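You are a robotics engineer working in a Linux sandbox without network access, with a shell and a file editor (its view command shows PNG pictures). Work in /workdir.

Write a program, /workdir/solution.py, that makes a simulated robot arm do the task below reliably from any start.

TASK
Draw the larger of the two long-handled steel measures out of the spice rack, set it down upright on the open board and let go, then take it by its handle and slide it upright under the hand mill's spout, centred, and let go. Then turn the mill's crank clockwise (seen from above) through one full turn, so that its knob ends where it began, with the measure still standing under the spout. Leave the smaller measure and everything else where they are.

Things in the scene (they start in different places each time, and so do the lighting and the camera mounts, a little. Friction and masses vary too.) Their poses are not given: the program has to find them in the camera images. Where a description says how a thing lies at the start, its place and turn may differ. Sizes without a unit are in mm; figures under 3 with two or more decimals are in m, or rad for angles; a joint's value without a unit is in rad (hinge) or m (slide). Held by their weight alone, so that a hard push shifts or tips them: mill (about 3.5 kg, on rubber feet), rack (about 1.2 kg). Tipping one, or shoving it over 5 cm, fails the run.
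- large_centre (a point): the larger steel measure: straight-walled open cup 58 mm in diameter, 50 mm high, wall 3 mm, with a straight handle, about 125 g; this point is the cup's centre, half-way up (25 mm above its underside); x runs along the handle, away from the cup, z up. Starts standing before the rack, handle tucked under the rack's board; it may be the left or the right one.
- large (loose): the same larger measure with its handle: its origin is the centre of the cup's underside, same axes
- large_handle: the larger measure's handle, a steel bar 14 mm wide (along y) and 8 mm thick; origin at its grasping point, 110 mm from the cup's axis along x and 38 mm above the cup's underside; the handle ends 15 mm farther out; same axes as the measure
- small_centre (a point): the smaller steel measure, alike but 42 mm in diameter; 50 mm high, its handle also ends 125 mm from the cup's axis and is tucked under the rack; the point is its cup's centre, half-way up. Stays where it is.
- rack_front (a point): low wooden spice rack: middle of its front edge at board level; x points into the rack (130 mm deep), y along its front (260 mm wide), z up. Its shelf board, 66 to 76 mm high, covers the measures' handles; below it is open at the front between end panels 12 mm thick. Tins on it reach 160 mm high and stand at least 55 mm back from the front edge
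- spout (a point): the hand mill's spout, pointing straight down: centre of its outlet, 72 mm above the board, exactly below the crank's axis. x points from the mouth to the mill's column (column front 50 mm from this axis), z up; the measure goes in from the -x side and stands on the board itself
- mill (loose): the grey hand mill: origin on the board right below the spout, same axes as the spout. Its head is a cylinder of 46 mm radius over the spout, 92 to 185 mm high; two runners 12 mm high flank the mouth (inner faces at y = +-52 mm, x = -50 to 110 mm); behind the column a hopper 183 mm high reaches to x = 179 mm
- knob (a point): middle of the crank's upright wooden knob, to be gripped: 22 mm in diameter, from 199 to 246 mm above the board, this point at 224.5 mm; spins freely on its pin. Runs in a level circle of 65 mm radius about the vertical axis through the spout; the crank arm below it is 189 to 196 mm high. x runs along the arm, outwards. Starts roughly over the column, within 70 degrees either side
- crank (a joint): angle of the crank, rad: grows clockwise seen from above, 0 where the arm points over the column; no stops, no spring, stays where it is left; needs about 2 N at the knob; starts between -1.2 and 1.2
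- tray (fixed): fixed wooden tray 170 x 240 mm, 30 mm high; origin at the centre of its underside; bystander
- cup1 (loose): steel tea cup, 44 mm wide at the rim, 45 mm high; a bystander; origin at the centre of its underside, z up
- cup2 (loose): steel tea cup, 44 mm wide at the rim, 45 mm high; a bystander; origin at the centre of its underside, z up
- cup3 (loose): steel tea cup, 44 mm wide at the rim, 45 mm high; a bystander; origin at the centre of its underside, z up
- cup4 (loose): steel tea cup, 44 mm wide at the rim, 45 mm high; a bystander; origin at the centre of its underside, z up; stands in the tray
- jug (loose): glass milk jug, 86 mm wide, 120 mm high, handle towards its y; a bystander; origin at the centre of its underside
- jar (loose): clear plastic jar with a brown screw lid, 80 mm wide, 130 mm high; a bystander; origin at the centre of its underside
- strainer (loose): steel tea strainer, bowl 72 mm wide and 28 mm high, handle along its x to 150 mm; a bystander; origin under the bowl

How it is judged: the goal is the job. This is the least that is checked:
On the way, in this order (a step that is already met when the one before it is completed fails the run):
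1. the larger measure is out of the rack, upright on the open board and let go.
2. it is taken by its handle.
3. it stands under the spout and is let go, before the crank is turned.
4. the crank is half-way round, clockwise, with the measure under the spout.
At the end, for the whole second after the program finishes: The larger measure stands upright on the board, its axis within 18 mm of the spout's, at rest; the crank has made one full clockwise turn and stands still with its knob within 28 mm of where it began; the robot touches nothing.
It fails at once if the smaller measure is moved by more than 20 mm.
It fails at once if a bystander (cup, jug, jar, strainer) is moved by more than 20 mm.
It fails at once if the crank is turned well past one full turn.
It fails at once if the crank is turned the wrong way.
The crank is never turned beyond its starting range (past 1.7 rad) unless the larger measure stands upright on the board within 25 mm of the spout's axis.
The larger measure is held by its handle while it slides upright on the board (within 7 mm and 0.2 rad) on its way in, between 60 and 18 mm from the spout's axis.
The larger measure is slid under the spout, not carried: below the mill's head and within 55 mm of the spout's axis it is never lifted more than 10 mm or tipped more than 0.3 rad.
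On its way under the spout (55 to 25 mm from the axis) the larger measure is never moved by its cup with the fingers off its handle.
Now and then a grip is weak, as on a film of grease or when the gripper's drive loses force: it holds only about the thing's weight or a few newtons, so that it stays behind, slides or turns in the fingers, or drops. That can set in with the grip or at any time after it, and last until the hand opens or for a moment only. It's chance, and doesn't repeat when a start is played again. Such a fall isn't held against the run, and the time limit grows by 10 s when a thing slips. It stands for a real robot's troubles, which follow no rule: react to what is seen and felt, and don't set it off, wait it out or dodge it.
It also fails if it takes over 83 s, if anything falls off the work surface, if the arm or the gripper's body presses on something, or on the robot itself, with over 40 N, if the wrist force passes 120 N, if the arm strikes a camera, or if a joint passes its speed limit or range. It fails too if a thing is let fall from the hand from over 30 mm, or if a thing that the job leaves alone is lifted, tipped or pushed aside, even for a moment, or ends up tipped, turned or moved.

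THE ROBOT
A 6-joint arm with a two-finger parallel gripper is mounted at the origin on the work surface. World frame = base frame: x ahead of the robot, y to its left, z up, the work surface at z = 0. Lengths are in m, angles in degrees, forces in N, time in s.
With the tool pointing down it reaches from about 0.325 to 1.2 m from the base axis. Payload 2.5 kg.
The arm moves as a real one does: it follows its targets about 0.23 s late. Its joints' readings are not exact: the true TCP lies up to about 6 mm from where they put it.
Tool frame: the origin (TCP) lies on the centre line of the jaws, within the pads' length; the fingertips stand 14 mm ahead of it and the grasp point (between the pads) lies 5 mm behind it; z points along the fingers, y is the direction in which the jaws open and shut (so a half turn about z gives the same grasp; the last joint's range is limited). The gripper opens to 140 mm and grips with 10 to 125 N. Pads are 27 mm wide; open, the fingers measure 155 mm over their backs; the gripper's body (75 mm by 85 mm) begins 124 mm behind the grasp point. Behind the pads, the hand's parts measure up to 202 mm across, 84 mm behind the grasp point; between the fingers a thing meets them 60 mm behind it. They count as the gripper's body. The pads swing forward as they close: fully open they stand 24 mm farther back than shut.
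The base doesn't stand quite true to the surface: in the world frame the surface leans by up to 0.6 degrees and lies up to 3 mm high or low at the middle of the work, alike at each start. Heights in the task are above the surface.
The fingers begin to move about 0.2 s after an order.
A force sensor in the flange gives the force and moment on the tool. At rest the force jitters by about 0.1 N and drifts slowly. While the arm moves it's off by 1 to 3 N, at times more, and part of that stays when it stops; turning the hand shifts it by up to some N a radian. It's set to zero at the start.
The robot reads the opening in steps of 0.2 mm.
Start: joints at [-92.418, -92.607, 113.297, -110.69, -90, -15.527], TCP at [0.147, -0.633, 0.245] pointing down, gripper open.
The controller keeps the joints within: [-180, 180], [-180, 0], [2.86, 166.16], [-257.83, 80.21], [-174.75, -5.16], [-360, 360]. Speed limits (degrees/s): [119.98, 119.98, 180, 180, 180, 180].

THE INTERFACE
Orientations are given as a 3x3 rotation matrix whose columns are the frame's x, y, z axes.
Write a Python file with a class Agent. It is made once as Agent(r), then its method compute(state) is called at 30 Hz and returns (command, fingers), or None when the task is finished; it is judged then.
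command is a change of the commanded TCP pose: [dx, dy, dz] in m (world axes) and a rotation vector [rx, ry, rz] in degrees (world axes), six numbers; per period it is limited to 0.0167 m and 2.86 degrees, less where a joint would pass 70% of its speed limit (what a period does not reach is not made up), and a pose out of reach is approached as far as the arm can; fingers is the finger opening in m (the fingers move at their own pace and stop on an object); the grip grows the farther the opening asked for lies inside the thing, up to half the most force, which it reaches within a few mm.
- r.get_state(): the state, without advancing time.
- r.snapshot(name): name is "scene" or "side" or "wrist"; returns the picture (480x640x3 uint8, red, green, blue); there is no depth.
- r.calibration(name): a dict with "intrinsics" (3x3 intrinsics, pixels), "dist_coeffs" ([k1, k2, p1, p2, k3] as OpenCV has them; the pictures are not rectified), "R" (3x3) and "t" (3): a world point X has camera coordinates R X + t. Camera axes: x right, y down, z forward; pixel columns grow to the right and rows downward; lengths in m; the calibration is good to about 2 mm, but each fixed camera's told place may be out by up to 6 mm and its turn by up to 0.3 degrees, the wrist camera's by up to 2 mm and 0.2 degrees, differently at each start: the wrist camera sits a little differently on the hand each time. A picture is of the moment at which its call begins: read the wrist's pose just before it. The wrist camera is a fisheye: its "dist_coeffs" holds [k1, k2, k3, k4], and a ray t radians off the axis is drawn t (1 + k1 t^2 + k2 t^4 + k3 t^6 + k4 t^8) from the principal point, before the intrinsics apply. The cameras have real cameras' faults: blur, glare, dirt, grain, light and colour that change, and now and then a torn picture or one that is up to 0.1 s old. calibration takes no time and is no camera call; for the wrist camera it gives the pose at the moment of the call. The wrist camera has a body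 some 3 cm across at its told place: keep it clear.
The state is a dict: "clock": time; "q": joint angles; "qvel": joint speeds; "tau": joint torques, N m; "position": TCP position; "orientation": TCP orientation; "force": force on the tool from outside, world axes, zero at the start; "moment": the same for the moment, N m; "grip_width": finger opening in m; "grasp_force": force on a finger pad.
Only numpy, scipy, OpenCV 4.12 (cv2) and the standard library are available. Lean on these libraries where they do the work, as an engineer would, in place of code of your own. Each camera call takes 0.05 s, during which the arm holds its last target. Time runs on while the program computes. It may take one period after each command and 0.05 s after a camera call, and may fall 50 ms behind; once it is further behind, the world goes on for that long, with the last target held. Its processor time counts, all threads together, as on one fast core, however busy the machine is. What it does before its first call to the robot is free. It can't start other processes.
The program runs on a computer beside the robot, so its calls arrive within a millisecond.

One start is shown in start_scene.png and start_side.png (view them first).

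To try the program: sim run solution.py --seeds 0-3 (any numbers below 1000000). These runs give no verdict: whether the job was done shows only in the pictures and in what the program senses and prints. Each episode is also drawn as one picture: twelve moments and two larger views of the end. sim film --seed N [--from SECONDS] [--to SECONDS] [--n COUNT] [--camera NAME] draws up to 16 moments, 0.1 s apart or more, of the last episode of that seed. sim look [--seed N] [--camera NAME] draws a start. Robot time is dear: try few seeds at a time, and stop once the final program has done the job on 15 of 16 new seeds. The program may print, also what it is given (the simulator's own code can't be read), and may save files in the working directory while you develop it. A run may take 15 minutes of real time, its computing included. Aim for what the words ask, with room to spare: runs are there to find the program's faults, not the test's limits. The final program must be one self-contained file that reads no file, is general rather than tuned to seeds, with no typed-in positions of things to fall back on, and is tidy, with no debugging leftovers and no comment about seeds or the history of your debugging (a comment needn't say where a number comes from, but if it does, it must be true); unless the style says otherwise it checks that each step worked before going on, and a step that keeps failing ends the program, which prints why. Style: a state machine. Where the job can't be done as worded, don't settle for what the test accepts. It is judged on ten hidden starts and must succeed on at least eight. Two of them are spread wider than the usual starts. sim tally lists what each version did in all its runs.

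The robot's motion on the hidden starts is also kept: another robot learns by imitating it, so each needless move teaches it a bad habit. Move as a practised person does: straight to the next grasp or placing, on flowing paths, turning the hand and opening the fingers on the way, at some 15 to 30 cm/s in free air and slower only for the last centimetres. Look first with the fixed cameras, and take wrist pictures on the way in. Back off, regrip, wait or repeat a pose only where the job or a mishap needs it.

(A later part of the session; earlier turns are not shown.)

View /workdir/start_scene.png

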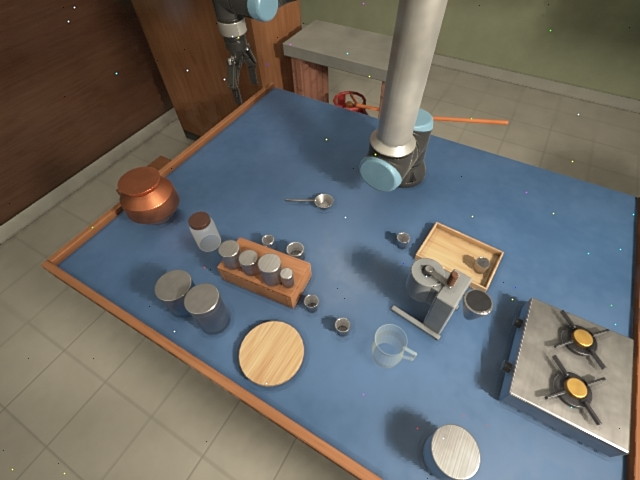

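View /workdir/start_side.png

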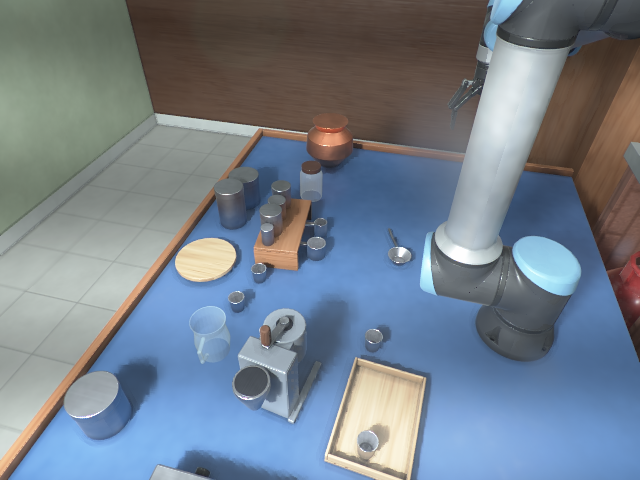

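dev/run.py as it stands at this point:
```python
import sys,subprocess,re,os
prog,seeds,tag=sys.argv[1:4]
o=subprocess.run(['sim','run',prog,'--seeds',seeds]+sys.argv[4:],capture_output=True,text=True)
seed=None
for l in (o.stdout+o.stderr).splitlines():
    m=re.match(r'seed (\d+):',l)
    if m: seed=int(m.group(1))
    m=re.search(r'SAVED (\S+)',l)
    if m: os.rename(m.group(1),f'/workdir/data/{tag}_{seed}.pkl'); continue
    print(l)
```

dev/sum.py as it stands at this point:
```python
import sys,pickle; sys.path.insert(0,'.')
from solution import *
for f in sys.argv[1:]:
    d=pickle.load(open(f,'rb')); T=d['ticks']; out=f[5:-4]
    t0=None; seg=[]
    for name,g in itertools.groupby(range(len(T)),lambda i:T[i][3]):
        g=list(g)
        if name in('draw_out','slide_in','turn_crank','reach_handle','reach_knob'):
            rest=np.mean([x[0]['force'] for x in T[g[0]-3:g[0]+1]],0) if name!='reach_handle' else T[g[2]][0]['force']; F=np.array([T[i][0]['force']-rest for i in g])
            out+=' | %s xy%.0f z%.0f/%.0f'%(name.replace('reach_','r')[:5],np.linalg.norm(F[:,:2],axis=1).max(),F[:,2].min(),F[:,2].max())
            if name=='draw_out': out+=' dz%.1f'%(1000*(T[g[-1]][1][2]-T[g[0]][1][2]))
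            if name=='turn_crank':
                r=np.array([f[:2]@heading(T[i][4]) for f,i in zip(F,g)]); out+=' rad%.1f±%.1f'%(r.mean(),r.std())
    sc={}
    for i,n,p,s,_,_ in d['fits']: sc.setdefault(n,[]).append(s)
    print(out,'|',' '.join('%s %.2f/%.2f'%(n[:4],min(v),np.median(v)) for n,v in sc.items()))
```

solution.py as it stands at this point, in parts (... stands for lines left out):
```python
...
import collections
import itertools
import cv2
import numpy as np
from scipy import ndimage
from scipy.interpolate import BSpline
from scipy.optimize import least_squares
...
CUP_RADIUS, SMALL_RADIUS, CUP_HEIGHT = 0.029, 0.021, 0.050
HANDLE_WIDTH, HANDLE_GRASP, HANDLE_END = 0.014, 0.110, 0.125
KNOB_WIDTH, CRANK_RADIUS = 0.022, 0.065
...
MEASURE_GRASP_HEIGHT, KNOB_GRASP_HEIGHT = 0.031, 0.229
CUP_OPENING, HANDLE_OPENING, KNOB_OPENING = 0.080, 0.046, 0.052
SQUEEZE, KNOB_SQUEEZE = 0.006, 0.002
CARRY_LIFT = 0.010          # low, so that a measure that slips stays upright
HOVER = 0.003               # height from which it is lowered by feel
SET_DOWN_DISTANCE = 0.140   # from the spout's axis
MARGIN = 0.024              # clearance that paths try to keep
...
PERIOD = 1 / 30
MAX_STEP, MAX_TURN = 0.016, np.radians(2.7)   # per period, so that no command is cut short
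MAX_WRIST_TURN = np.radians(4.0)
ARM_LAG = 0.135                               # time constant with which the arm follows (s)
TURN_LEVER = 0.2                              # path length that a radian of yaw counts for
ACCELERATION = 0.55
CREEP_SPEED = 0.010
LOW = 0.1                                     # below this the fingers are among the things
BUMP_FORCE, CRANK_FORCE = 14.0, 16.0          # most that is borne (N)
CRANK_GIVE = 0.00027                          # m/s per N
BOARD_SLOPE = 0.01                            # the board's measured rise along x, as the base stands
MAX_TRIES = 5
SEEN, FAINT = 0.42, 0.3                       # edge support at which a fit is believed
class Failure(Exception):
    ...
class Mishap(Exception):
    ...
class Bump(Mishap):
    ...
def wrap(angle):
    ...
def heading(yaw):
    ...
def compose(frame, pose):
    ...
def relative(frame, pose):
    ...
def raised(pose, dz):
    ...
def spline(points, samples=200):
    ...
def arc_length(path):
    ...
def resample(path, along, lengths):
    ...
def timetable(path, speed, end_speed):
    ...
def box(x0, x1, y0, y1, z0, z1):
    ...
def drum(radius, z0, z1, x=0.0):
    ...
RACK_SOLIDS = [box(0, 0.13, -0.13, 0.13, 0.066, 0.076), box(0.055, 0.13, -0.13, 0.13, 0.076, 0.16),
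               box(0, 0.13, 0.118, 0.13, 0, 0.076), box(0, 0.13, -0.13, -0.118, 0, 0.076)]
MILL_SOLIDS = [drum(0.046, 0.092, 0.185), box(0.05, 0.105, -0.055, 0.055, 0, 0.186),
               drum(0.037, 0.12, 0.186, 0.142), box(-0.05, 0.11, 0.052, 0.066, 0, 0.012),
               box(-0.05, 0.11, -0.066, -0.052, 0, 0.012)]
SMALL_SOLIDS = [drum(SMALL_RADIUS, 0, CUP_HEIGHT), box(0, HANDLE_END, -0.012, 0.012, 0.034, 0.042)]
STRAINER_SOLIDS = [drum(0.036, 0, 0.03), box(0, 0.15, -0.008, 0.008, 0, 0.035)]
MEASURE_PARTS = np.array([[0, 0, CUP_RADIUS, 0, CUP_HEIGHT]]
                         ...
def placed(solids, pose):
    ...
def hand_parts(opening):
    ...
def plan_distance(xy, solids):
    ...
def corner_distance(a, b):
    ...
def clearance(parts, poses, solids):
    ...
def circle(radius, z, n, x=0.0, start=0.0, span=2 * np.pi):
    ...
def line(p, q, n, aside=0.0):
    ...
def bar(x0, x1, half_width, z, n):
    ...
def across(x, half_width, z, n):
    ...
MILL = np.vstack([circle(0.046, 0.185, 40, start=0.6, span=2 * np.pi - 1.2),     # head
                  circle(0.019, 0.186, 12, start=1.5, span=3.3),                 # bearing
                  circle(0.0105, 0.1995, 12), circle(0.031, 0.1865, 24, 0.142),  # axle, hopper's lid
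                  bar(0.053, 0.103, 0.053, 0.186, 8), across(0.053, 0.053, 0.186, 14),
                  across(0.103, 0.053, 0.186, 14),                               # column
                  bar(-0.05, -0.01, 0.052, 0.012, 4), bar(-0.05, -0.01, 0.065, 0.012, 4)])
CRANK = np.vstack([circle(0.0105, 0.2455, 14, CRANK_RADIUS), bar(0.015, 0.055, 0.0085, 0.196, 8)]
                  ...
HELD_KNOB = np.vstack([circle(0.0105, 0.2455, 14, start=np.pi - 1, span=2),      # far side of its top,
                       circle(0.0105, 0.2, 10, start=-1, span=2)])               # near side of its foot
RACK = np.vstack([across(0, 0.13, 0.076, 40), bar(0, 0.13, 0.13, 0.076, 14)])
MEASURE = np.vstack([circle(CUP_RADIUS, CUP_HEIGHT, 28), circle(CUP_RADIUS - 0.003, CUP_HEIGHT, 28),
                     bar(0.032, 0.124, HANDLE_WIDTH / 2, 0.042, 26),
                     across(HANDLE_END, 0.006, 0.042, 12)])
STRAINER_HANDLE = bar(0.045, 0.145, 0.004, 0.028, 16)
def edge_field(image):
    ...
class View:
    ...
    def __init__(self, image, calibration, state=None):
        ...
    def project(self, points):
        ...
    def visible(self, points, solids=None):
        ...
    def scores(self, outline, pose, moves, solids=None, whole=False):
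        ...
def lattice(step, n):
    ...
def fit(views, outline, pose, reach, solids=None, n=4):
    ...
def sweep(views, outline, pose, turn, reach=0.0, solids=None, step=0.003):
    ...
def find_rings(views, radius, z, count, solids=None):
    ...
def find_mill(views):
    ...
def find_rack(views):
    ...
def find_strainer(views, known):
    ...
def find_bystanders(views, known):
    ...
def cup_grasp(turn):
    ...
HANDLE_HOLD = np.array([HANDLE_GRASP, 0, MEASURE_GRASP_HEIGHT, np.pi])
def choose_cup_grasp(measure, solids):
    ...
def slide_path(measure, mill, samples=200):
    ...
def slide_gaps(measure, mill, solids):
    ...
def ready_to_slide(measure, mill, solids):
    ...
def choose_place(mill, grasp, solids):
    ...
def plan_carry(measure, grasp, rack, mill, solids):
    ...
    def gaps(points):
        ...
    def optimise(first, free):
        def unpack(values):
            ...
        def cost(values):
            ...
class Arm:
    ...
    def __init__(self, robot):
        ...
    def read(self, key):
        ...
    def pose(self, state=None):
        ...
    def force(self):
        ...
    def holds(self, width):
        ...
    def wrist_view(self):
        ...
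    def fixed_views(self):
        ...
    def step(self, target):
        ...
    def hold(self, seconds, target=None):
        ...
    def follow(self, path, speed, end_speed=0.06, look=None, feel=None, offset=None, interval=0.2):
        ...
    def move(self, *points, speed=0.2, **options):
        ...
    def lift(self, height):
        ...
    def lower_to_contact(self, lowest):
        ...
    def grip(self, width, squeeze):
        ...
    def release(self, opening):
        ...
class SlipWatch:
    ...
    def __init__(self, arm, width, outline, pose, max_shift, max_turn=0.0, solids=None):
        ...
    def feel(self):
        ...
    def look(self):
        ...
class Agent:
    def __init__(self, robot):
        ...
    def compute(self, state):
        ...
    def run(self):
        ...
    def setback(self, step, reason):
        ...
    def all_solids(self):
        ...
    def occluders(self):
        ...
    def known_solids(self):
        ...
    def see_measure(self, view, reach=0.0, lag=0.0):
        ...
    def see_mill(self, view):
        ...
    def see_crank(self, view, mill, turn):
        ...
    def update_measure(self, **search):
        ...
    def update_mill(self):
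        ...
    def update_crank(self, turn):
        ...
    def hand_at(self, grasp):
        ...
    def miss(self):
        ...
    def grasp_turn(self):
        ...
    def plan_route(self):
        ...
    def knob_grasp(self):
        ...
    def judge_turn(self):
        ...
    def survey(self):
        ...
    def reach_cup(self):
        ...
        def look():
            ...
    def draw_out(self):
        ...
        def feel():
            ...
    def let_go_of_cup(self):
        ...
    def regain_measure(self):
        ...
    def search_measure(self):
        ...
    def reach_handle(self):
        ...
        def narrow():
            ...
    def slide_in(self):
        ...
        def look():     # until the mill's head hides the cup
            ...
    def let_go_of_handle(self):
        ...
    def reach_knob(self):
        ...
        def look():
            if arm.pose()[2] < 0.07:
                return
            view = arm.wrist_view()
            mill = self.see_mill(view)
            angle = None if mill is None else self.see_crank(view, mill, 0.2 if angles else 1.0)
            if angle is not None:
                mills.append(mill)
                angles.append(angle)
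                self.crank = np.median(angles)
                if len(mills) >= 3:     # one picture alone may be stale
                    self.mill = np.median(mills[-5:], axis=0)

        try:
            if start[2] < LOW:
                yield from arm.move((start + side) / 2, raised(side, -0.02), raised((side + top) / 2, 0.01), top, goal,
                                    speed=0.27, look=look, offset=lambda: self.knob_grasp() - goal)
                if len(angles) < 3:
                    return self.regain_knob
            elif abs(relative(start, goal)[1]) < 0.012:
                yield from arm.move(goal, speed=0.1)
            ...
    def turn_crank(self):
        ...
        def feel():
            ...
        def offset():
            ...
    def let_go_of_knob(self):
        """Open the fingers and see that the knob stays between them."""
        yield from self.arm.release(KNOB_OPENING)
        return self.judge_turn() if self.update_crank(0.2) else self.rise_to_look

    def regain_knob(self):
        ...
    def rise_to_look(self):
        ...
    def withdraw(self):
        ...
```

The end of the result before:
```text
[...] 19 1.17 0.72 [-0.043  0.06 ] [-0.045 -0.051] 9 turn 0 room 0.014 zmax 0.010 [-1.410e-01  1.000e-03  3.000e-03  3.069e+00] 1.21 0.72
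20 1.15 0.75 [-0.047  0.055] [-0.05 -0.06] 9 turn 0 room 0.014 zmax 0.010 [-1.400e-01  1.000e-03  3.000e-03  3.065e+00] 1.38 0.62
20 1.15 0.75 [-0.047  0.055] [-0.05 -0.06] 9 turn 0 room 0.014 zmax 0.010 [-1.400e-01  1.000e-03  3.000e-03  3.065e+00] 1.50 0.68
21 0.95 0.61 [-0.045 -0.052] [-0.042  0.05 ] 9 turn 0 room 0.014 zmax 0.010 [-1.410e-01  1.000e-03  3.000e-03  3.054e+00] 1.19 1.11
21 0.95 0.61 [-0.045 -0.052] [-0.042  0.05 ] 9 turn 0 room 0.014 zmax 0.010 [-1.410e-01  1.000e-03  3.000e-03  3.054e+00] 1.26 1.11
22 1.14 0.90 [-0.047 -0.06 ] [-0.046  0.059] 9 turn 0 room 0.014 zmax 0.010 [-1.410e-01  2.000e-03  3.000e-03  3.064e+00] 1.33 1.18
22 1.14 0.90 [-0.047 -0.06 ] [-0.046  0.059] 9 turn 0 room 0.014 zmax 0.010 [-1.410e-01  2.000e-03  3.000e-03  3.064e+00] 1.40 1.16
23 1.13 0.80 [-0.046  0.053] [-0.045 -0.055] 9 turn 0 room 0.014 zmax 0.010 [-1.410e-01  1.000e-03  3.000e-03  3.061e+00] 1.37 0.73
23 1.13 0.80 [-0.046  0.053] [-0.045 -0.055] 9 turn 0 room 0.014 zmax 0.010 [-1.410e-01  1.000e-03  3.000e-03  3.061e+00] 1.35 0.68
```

```bash
cd /workdir; python3 - <<'E'
exec(open('dev/ed.py').read())
rep("self.update_crank(0.2)","self.update_crank(0.1)")
rep("""            elif abs(relative(start, goal)[1]) < 0.012:
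""","""            elif start[2] > goal[2] - 0.01 and abs(relative(start, goal)[1]) < 0.012:      # in line with the jaws
""")
done()
E
awk 'length>120' solution.py; sim film --seed 213 --from 5.2 --to 8.2 --n 16 --camera wrist; python3 dev/mk.py; python3 dev/run.py dev/dbg.py 214 r6
```

```text
picture: /workdir/pics/part_2_213.png
seed 214: ran (23.97 s, 1.16 s of it while the program computed)
  peaks (forces smoothed over 0.04 s; joint_speed as a share of its limit): {'wrist_N': 16.01, 'joint_speed': 0.42}
  printed:
    done: the measure stands 4 mm from the spout's axis, and the crank has turned 361 degrees
    reach_cup@0.0 draw_out@5.0 let_go_of_cup@9.5 reach_handle@9.7 slide_in@11.1 let_go_of_handle@13.2 reach_knob@13.6 turn_crank@16.2 let_go_of_knob@21.1 withdraw@21.4 None@22.4
    miss mm [ 3.2 -2.2] turn deg 360.9 side -0.9
seed 214 drawn, picture: /workdir/pics/film_68_214.png
1 run
```

View /workdir/pics/part_2_213.png

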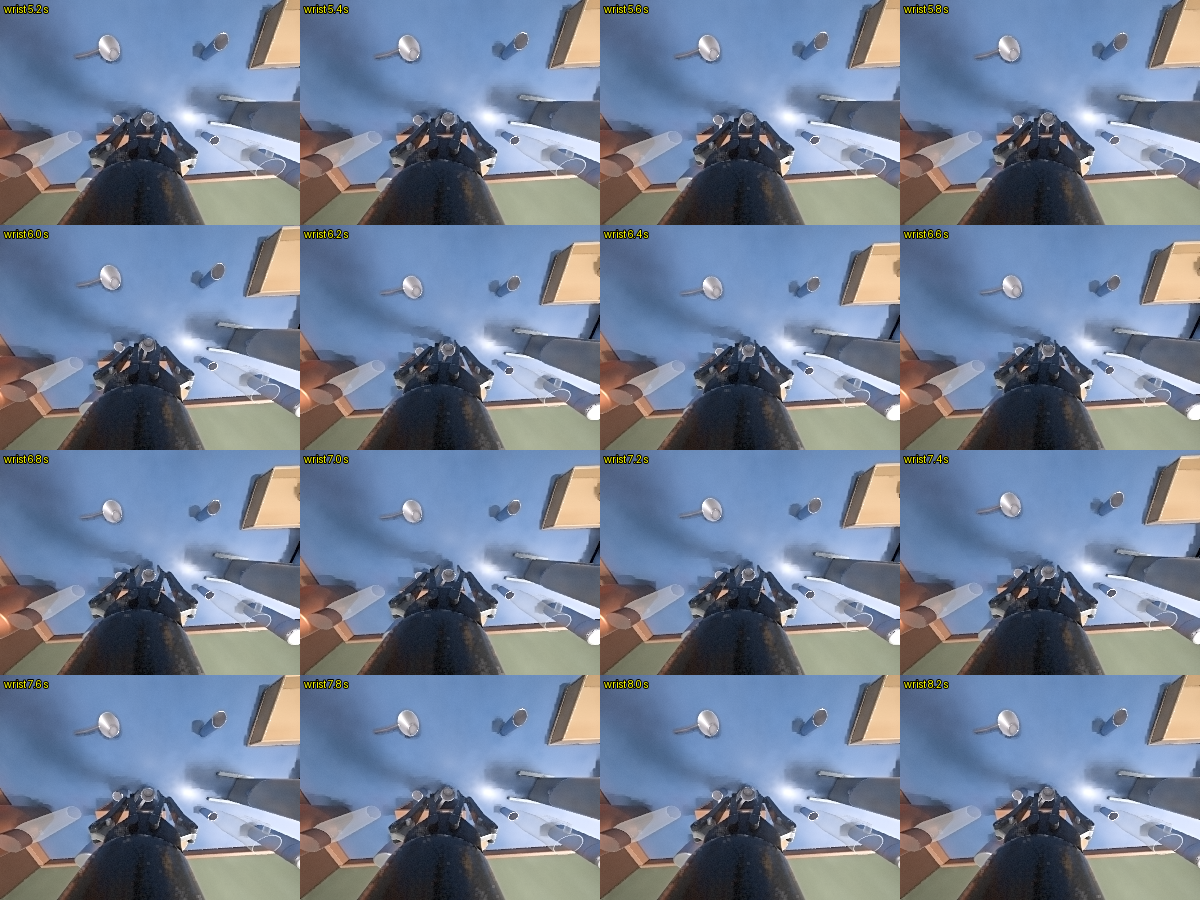

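```bash
cd /workdir; inj(){ sed "s/PLAN_HERE/$1/" dev/inj.py > dev/inj_.py; python3 dev/mk.py dev/inj_.py; python3 dev/run.py dev/dbg.py $2 inj; }; inj "dict(turn_crank=(3.2,1,9))" 105; python3 dev/sum.py data/inj_105.pkl
```

```text
seed 105: ran (27.2 s, 1.25 s of it while the program computed)
  peaks (forces smoothed over 0.04 s; joint_speed as a share of its limit): {'wrist_N': 14.81, 'joint_speed': 0.41}
  printed:
    inject turn_crank 19.63
    21.2 s, cranking: it shifted in the fingers
    21.6 s, finishing the turn: 59 degrees are left
    done: the measure stands 2 mm from the spout's axis, and the crank has turned 360 degrees
    reach_cup@0.0 draw_out@4.9 let_go_of_cup@9.7 reach_handle@9.9 slide_in@11.3 let_go_of_handle@13.4 reach_knob@13.8 turn_crank@16.4 regain_knob@21.2 reach_knob@21.5 turn_crank@22.7 let_go_of_knob@24.3 withdraw@24.7 None@25.6
    miss mm [ 0.8 -1.6] turn deg 360.4 side -2.1
seed 105 drawn, picture: /workdir/pics/film_69_105.png
1 run
inj_105 | draw_ xy13 z-3/10 dz1.3 | rhand xy2 z-1/1 | slide xy2 z-0/3 | rknob xy2 z-2/3 | turn_ xy7 z-3/4 rad0.1±2.2 | rknob xy2 z-1/1 | turn_ xy7 z-0/3 rad-2.0±1.6 | MEAS 0.74/1.09 MILL 0.63/1.04 CRAN 0.56/0.89 HELD 0.16/1.17
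```

```bash
cd /workdir; md5sum solution.py; sim run solution.py --seeds 300-303 | grep -v drawn
```

```text
e1a43fef9374fea86ebbdedfd00c4423  solution.py
seed 300: ran (23.88 s, 1.02 s of it while the program computed)
  peaks (forces smoothed over 0.04 s; joint_speed as a share of its limit): {'wrist_N': 14.67, 'joint_speed': 0.4}
  printed:
    done: the measure stands 2 mm from the spout's axis, and the crank has turned 361 degrees
seed 301: ran (23.68 s, 1.05 s of it while the program computed)
  peaks (forces smoothed over 0.04 s; joint_speed as a share of its limit): {'wrist_N': 14.52, 'joint_speed': 0.39}
  printed:
    done: the measure stands 3 mm from the spout's axis, and the crank has turned 361 degrees
seed 302: ran (23.63 s, 0.97 s of it while the program computed)
  peaks (forces smoothed over 0.04 s; joint_speed as a share of its limit): {'wrist_N': 13.79, 'joint_speed': 0.39}
  printed:
    done: the measure stands 1 mm from the spout's axis, and the crank has turned 360 degrees
seed 303: ran (29.42 s, 1.01 s of it while the program computed)
  peaks (forces smoothed over 0.04 s; joint_speed as a share of its limit): {'wrist_N': 24.51, 'joint_speed': 0.4}
  printed:
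    9.3 s, drawing out: the hand met something
    11.9 s, drawing out: it shifted in the fingers
    done: the measure stands 9 mm from the spout's axis, and the crank has turned 361 degrees
4 run
```

```bash
cd /workdir; sim tally | tail -1; sim film --seed 303 --from 8.2 --to 15.7 --n 16 --camera wrist; ls -t pics | head -3
```

```text
version 19, solution.py as it stands: 4 runs, on seeds 300-303; peak wrist force 24 N, highest fall 0 mm, largest shift of a thing to be left alone 0 mm
picture: /workdir/pics/part_3_303.png
part_3_303.png
film_73_303.png
film_73_302.png
```

View /workdir/pics/part_3_303.png

View /workdir/pics/film_73_303.png

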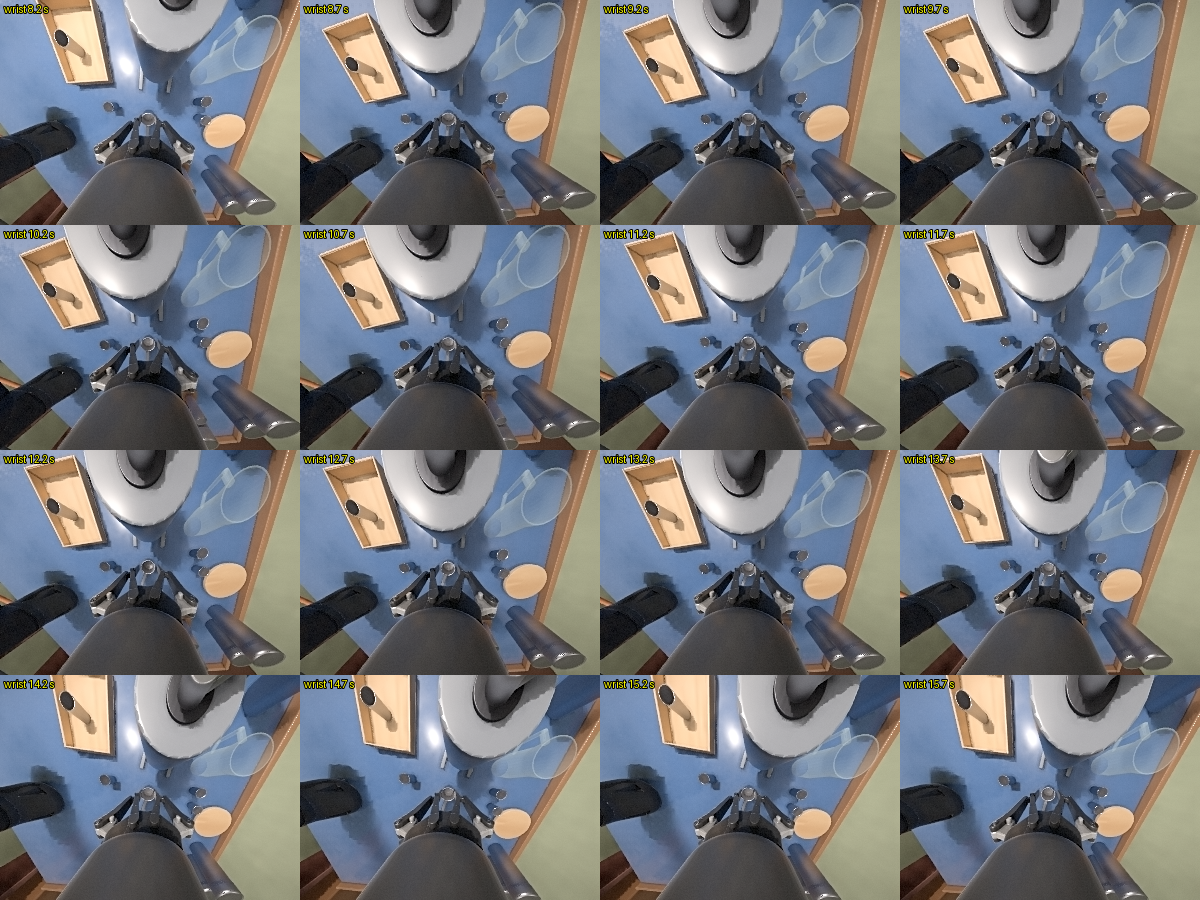

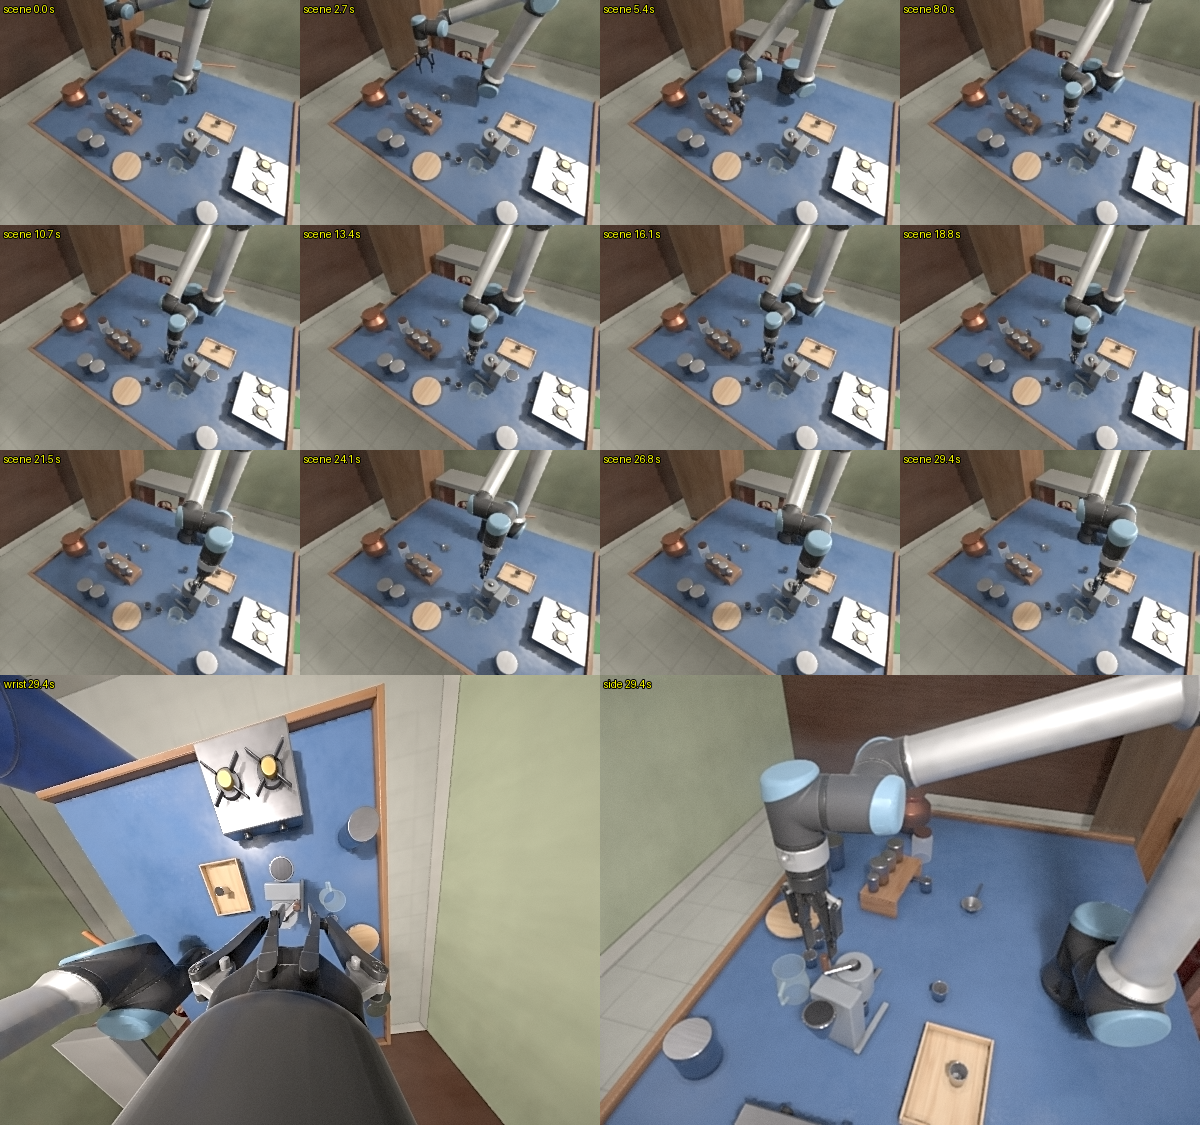

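```bash
cd /workdir; python3 dev/mk.py; python3 dev/run.py dev/dbg.py 303 r6; python3 dev/an.py data/r6_303.pkl v | awk '$1>8.5 && $1<20' | cut -c1-150; python3 - <<'E'
import pickle,numpy as np
d=pickle.load(open('/workdir/data/r6_303.pkl','rb'))
for st,c,w,n,a in d['ticks']:
    if 4.7<st['clock']<5.8 or 8.4<st['clock']<10.2: print('%.2f'%st['clock'],n,np.round(st['force'],1),np.round(st['position']*1000,1),'cz %.1f'%(c[2]*1000),'%.1f %.0f'%(st['grip_width']*1000,st['grasp_force']))
E
```

```text
seed 303: ran (26.27 s, 1.02 s of it while the program computed)
  peaks (forces smoothed over 0.04 s; joint_speed as a share of its limit): {'wrist_N': 22.83, 'joint_speed': 0.4}
  printed:
    9.3 s, drawing out: the hand met something
    done: the measure stands 9 mm from the spout's axis, and the crank has turned 361 degrees
    reach_cup@0.0 draw_out@4.9 regain_measure@9.3 reach_cup@9.7 draw_out@10.2 let_go_of_cup@11.8 reach_handle@12.0 slide_in@13.4 let_go_of_handle@15.5 reach_knob@15.9 turn_crank@18.5 let_go_of_knob@23.4 withdraw@23.8 None@24.7
    miss mm [ 0.2 -8.7] turn deg 361.5 side -0.8
seed 303 drawn, picture: /workdir/pics/film_74_303.png
1 run
8.59 MEASURE [ 542.4   98.5    5.3 -104.9] 0.97 [ -0.9  -0.8 -31.4 179.4]
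9.71 MEASURE [ 545.8  103.8    0.  -105.8] 1.21 [  2.7  -0.8 -36.7 179.7]
10.59 MEASURE [ 547.2  103.7    0.  -106. ] 1.13 [ 1.000e-01 -8.000e-01 -3.150e+01  1.795e+02]
10.81 MEASURE [ 547.1  103.9    0.  -105.8] 1.12 [  0.2  -0.8 -31.5 179.6]
10.96 MEASURE [ 546.5  104.     1.  -105.1] 1.13 [  0.2  -0.8 -31.5 179.5]
11.11 MEASURE [ 546.6  104.2    2.7 -103.1] 1.09 [  0.2  -0.8 -31.5 179.5]
12.03 MILL [573.5 243.3   3.3  78.7] 1.08 [141.7   0.8 -28.3   0.2]
12.07 MILL [573.3 243.3   3.3  79. ] 1.08 [141.7   0.9 -28.2   0.5]
12.12 MEASURE [ 546.9  105.1    3.3 -101.6] 1.06 [  1.1  -0.8 -28.2 179.9]
13.81 MEASURE [ 547.7  105.1    3.3 -100.6] 1.10 [ 110.2   -0.8  -31.  -179. ]
14.03 MEASURE [ 547.8  105.3    3.3 -460.5] 1.11 [ 110.2   -0.8  -31.  -178.9]
14.18 MEASURE [ 548.5  109.     3.3 -460.6] 1.11 [ 110.2   -0.8  -31.  -179. ]
14.32 MEASURE [ 551.   122.8    3.3 -460.6] 1.10 [ 110.5   -0.7  -31.  -179. ]
14.47 MEASURE [ 554.7  142.6    3.3 -460.6] 1.09 [ 110.7   -0.7  -31.  -179. ]
14.62 MEASURE [ 558.6  163.1    3.4 -460.8] 1.15 [ 110.5   -0.8  -31.  -179.2]
14.78 MEASURE [ 562.7  183.8    3.4 -460.8] 1.10 [ 110.5   -0.9  -31.  -179.2]
14.93 MEASURE [ 566.5  204.1    3.4 -460.8] 1.05 [ 110.5   -0.9  -31.  -179.2]
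15.68 MILL [572.6 243.5   2.5  78.5] 0.91 [ 1.102e+02  2.000e-01 -3.180e+01  1.000e-01]
15.72 MILL [572.4 243.8   2.2  78.4] 0.92 [110.4   0.4 -32.2   0. ]
15.91 MEASURE [ 575.2  242.8    2.4 -462.3] 1.10 [110.   -2.7 -31.9 179.4]
15.91 MEASURE [ 578.5  242.8    2.4 -464. ] 1.10 [110.7  -5.9 -31.9 177.6]
15.91 MEASURE [ 558.3  220.9    2.4 -463.6] 0.62 [ 85.2   9.5 -31.9 178. ]
15.91 MEASURE [ 578.7  204.4    2.4 -461.7] 0.61 [ 73.1 -13.8 -31.9 179.9]
16.66 MILL [572.8 243.7   4.   78.4] 0.76 [110.2   0.8 -98.2  -0. ]
16.66 CRANK [572.8 243.7   4.   34.2] 1.08 [110.2   0.8 -98.2 -44.2]
16.88 MILL [573.1 244.    3.3  78.1] 0.88 [ 109.4    1.  -154.1   -0.3]
16.88 CRANK [573.1 244.    3.3  34.6] 1.28 [ 109.4    1.  -154.1  -43.9]
17.09 MILL [573.  244.3   2.8  78.1] 0.95 [ 104.8    1.6 -211.5   -0.3]
17.09 CRANK [573.  244.3   2.8  34.6] 1.23 [ 104.8    1.6 -211.5  -43.8]
17.31 MILL [573.3 245.    1.9  78.2] 0.97 [ 8.500e+01  7.200e+00 -2.655e+02 -2.000e-01]
17.31 CRANK [573.3 245.    1.9  35.2] 0.99 [  85.     7.2 -265.5  -43.2]
17.52 MILL [572.8 245.1   3.1  78.3] 0.98 [ 3.610e+01  2.230e+01 -2.905e+02 -1.000e-01]
17.52 CRANK [572.8 245.1   3.1  35.4] 0.58 [  36.1   22.3 -290.5  -43. ]
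17.74 MILL [572.4 245.6   1.   78.6] 1.02 [-1.590e+01  3.800e+01 -2.883e+02  2.000e-01]
17.74 CRANK [572.4 245.6   1.   34.1] 0.65 [ -15.9   38.  -288.3  -44.3]
17.96 MILL [570.1 244.4   1.8  77.7] 1.13 [ -42.8   46.3 -260.1   -0.7]
17.96 CRANK [570.1 244.4   1.8  33.4] 0.83 [ -42.8   46.3 -260.1  -45. ]
18.18 MILL [570.5 244.7   1.5  78. ] 1.14 [ -46.9   46.6 -242.9   -0.4]
18.18 CRANK [570.5 244.7   1.5  33.8] 0.78 [ -46.9   46.6 -242.9  -44.6]
18.39 MILL [569.6 244.7   1.3  77.7] 1.17 [ -47.8   47.3 -231.8   -0.7]
18.39 CRANK [569.6 244.7   1.3  33.7] 0.78 [ -47.8   47.3 -231.8  -44.7]
18.91 HELD_KNOB [ 624.8  280.1    1.7 -281.6] 0.71 [  -1.5   -0.6 -229.    -0. ]
18.91 MILL [570.4 244.3   1.4  78. ] 1.24 [ -47.5   45.5 -229.3   -0.5]
19.23 HELD_KNOB [ 625.9  278.4    1.8 -281.6] 0.73 [  -1.2   -0.6 -229.     0. ]
19.44 HELD_KNOB [ 632.7  263.9    2.  -281.6] 0.94 [  -1.3   -1.  -229.     0. ]
19.66 HELD_KNOB [ 635.5  241.     2.1 -281.6] 0.80 [  -1.7   -0.6 -229.     0. ]
19.88 HELD_KNOB [ 631.6  217.9    2.  -281.6] 0.94 [  -2.3   -1.6 -229.     0. ]
4.72 reach_cup [-12.7   0.    0. ] [ 512.5 -198.3   34.2] cz 30.3 80.0 0
4.76 reach_cup [-12.8   0.6   0.3] [ 512.4 -198.3   33. ] cz 30.6 80.0 0
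4.79 reach_cup [-12.6   0.    0.2] [ 512.4 -198.2   32.2] cz 30.9 80.0 0
4.83 reach_cup [-12.7   0.2   0.5] [ 512.4 -198.2   31.6] cz 31.0 80.0 0
4.86 draw_out [-13.    0.5   0.5] [ 512.4 -198.1   31.2] cz 31.0 80.0 0
4.89 draw_out [-12.9   0.3   0.1] [ 512.4 -198.1   31. ] cz 31.0 80.0 0
5.19 draw_out [-14.4   2.   10.6] [ 513.  -198.5   31.4] cz 31.0 56.5 63
5.22 draw_out [-13.7   1.6   9.3] [ 513.  -198.4   31.4] cz 31.2 56.5 63
5.31 draw_out [-13.6   1.7   9. ] [ 513.  -198.5   31.4] cz 31.7 56.5 63
5.34 draw_out [-13.1   1.5   7.7] [ 513.  -198.5   31.4] cz 32.7 56.5 63
5.38 draw_out [-11.9   0.6   5.2] [ 512.9 -198.5   31.4] cz 33.7 56.5 62
5.41 draw_out [-11.8   0.3   2.6] [ 512.8 -198.5   31.5] cz 34.9 56.5 62
5.44 draw_out [-12.3   0.4  -0.5] [ 512.3 -198.3   31.5] cz 38.7 56.3 63
5.53 draw_out [-12.8   0.3  -0.4] [ 510.7 -197.7   32.2] cz 40.8 56.3 63
5.56 draw_out [-12.    0.8  -1.1] [ 509.9 -197.5   32.7] cz 41.3 56.3 63
5.59 draw_out [-11.5   0.1  -0.5] [ 508.6 -197.3   33.5] cz 42.0 56.3 63
5.67 draw_out [-13.4   0.5  -0.5] [ 502.9 -196.1   36.2] cz 42.0 56.3 63
5.71 draw_out [-12.2   0.5  -0.6] [ 500.1 -195.4   37.1] cz 41.8 56.3 63
5.74 draw_out [-10.3  -0.5   0.1] [ 496.6 -194.7   38.2] cz 41.3 56.3 63
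8.41 draw_out [-9.6 11.6 -0.1] [537.8  94.9  38.2] cz 35.7 56.1 64
8.44 draw_out [-10.3  12.6   0.2] [538.6  96.   37.9] cz 34.8 56.1 64
8.53 draw_out [-10.2  10.8   4.1] [540.5  98.4  37. ] cz 34.6 56.1 64
8.56 draw_out [-11.3  10.5   7.2] [541.2  99.   36.9] cz 34.4 56.1 64
8.59 draw_out [-12.1  10.3   9.7] [541.8  99.6  36.7] cz 33.7 56.1 65
8.68 draw_out [-14.1  10.3  18.1] [543.3 100.7  36.3] cz 33.6 56.1 65
8.71 draw_out [-14.3  10.2  20.8] [543.8 101.1  36.2] cz 36.7 56.1 65
8.74 draw_out [-14.6   9.1  23.3] [544.3 101.5  36. ] cz 36.7 56.1 66
8.78 draw_out [-14.2   8.4  23.9] [544.8 101.8  36. ] cz 36.7 56.1 66
8.81 draw_out [-12.6   8.   20.7] [545.2 102.1  36. ] cz 36.7 56.1 66
8.84 draw_out [-11.6   8.6  16.7] [545.4 102.2  36.2] cz 36.7 56.1 65
8.88 draw_out [-11.    8.7  13.8] [545.4 102.1  36.3] cz 36.7 56.1 65
8.91 draw_out [-9.7  9.5 11.1] [545.4 102.   36.5] cz 36.7 56.1 65
8.94 draw_out [-9.5 10.4  9.2] [545.3 101.9  36.6] cz 36.7 56.1 65
8.97 draw_out [-8.7 10.8  8. ] [545.2 101.8  36.7] cz 36.7 56.1 64
9.01 draw_out [-8.3 11.1  6.6] [545.2 101.8  36.8] cz 36.7 56.1 64
9.04 draw_out [-7.7 11.8  5.6] [545.1 101.7  36.8] cz 36.4 56.1 64
9.07 draw_out [-7.8 12.2  5.1] [545.  101.6  36.9] cz 36.0 56.1 64
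9.11 draw_out [-8.1 12.7  4.7] [545.  101.6  36.9] cz 35.7 56.1 64
9.14 draw_out [-7.9 12.9  5.3] [545.  101.6  36.9] cz 35.4 56.1 64
9.18 draw_out [-8.3 13.6  6.4] [545.  101.6  36.9] cz 35.0 56.1 64
9.21 draw_out [-9.  14.5  8.8] [545.  101.6  36.8] cz 34.7 56.1 65
9.24 draw_out [-10.6  15.7  11.8] [545.  101.6  36.8] cz 39.8 56.1 65
9.28 draw_out [-11.1  16.2  15.7] [545.1 101.6  36.6] cz 36.8 56.1 65
9.31 regain_measure [-11.   16.1  15.6] [545.1 101.6  36.6] cz 36.8 56.1 65
9.34 regain_measure [-9.6 13.7  9.3] [545.1 101.6  36.8] cz 36.8 56.1 65
9.38 regain_measure [-8.2 12.8  6. ] [545.  101.5  36.9] cz 36.8 56.1 64
9.41 regain_measure [-7.6 12.6  4.3] [545.  101.5  37. ] cz 36.8 56.1 64
9.44 regain_measure [-7.9 12.7  3.9] [544.9 101.4  37. ] cz 36.8 56.1 64
9.47 regain_measure [-7.6 12.9  3.9] [544.9 101.4  37. ] cz 36.8 56.1 64
9.51 regain_measure [-7.8 12.7  3.5] [544.8 101.4  37. ] cz 36.8 56.1 64
9.54 regain_measure [-9.7 12.5  0. ] [544.6 101.5  36.9] cz 36.8 62.1 0
9.57 regain_measure [-9.5 12.5  0.2] [544.4 101.5  36.8] cz 36.8 70.0 0
9.61 regain_measure [-9.2 12.6  0.2] [544.4 101.5  36.7] cz 36.8 78.0 0
9.64 regain_measure [-9.6 12.3 -0.1] [544.3 101.5  36.7] cz 36.8 79.8 0
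9.68 regain_measure [-9.4 12.3  0.1] [544.3 101.5  36.7] cz 36.8 80.0 0
9.71 reach_cup [-9.5 12.5  0.1] [544.3 101.5  36.7] cz 36.7 80.0 0
9.79 reach_cup [-9.2 12.5 -0.1] [544.3 101.5  36.7] cz 36.4 80.0 0
9.82 reach_cup [-9.5 12.8 -0.1] [544.3 101.5  36.8] cz 35.3 80.0 0
9.86 reach_cup [-9.4 12.6 -0.1] [544.3 101.5  36.7] cz 34.0 80.0 0
9.89 reach_cup [-9.5 12.5 -0.2] [544.3 101.5  36.7] cz 32.4 80.0 0
9.93 reach_cup [-9.9 12.   0.4] [544.4 101.6  36.5] cz 30.3 80.0 0
9.96 reach_cup [-9.5 12.3  0.3] [544.5 101.7  36.2] cz 29.3 80.0 0
9.99 reach_cup [-9.5 13.   0.8] [544.6 101.9  35.7] cz 29.0 80.0 0
10.03 reach_cup [-10.   12.5   0.7] [544.8 102.3  35. ] cz 29.4 80.0 0
10.06 reach_cup [-9.7 12.6  0.9] [545.1 102.6  34.2] cz 30.0 80.0 0
10.09 reach_cup [-9.5 13.   0.5] [545.2 102.9  33.2] cz 30.5 80.0 0
10.12 reach_cup [-9.8 12.9  0.7] [545.4 103.3  32.5] cz 30.9 80.0 0
10.16 reach_cup [-9.3 12.7  0.4] [545.5 103.5  31.8] cz 31.0 80.0 0
10.19 reach_cup [-9.7 13.2  0.2] [545.6 103.7  31.4] cz 31.0 80.0 0
```

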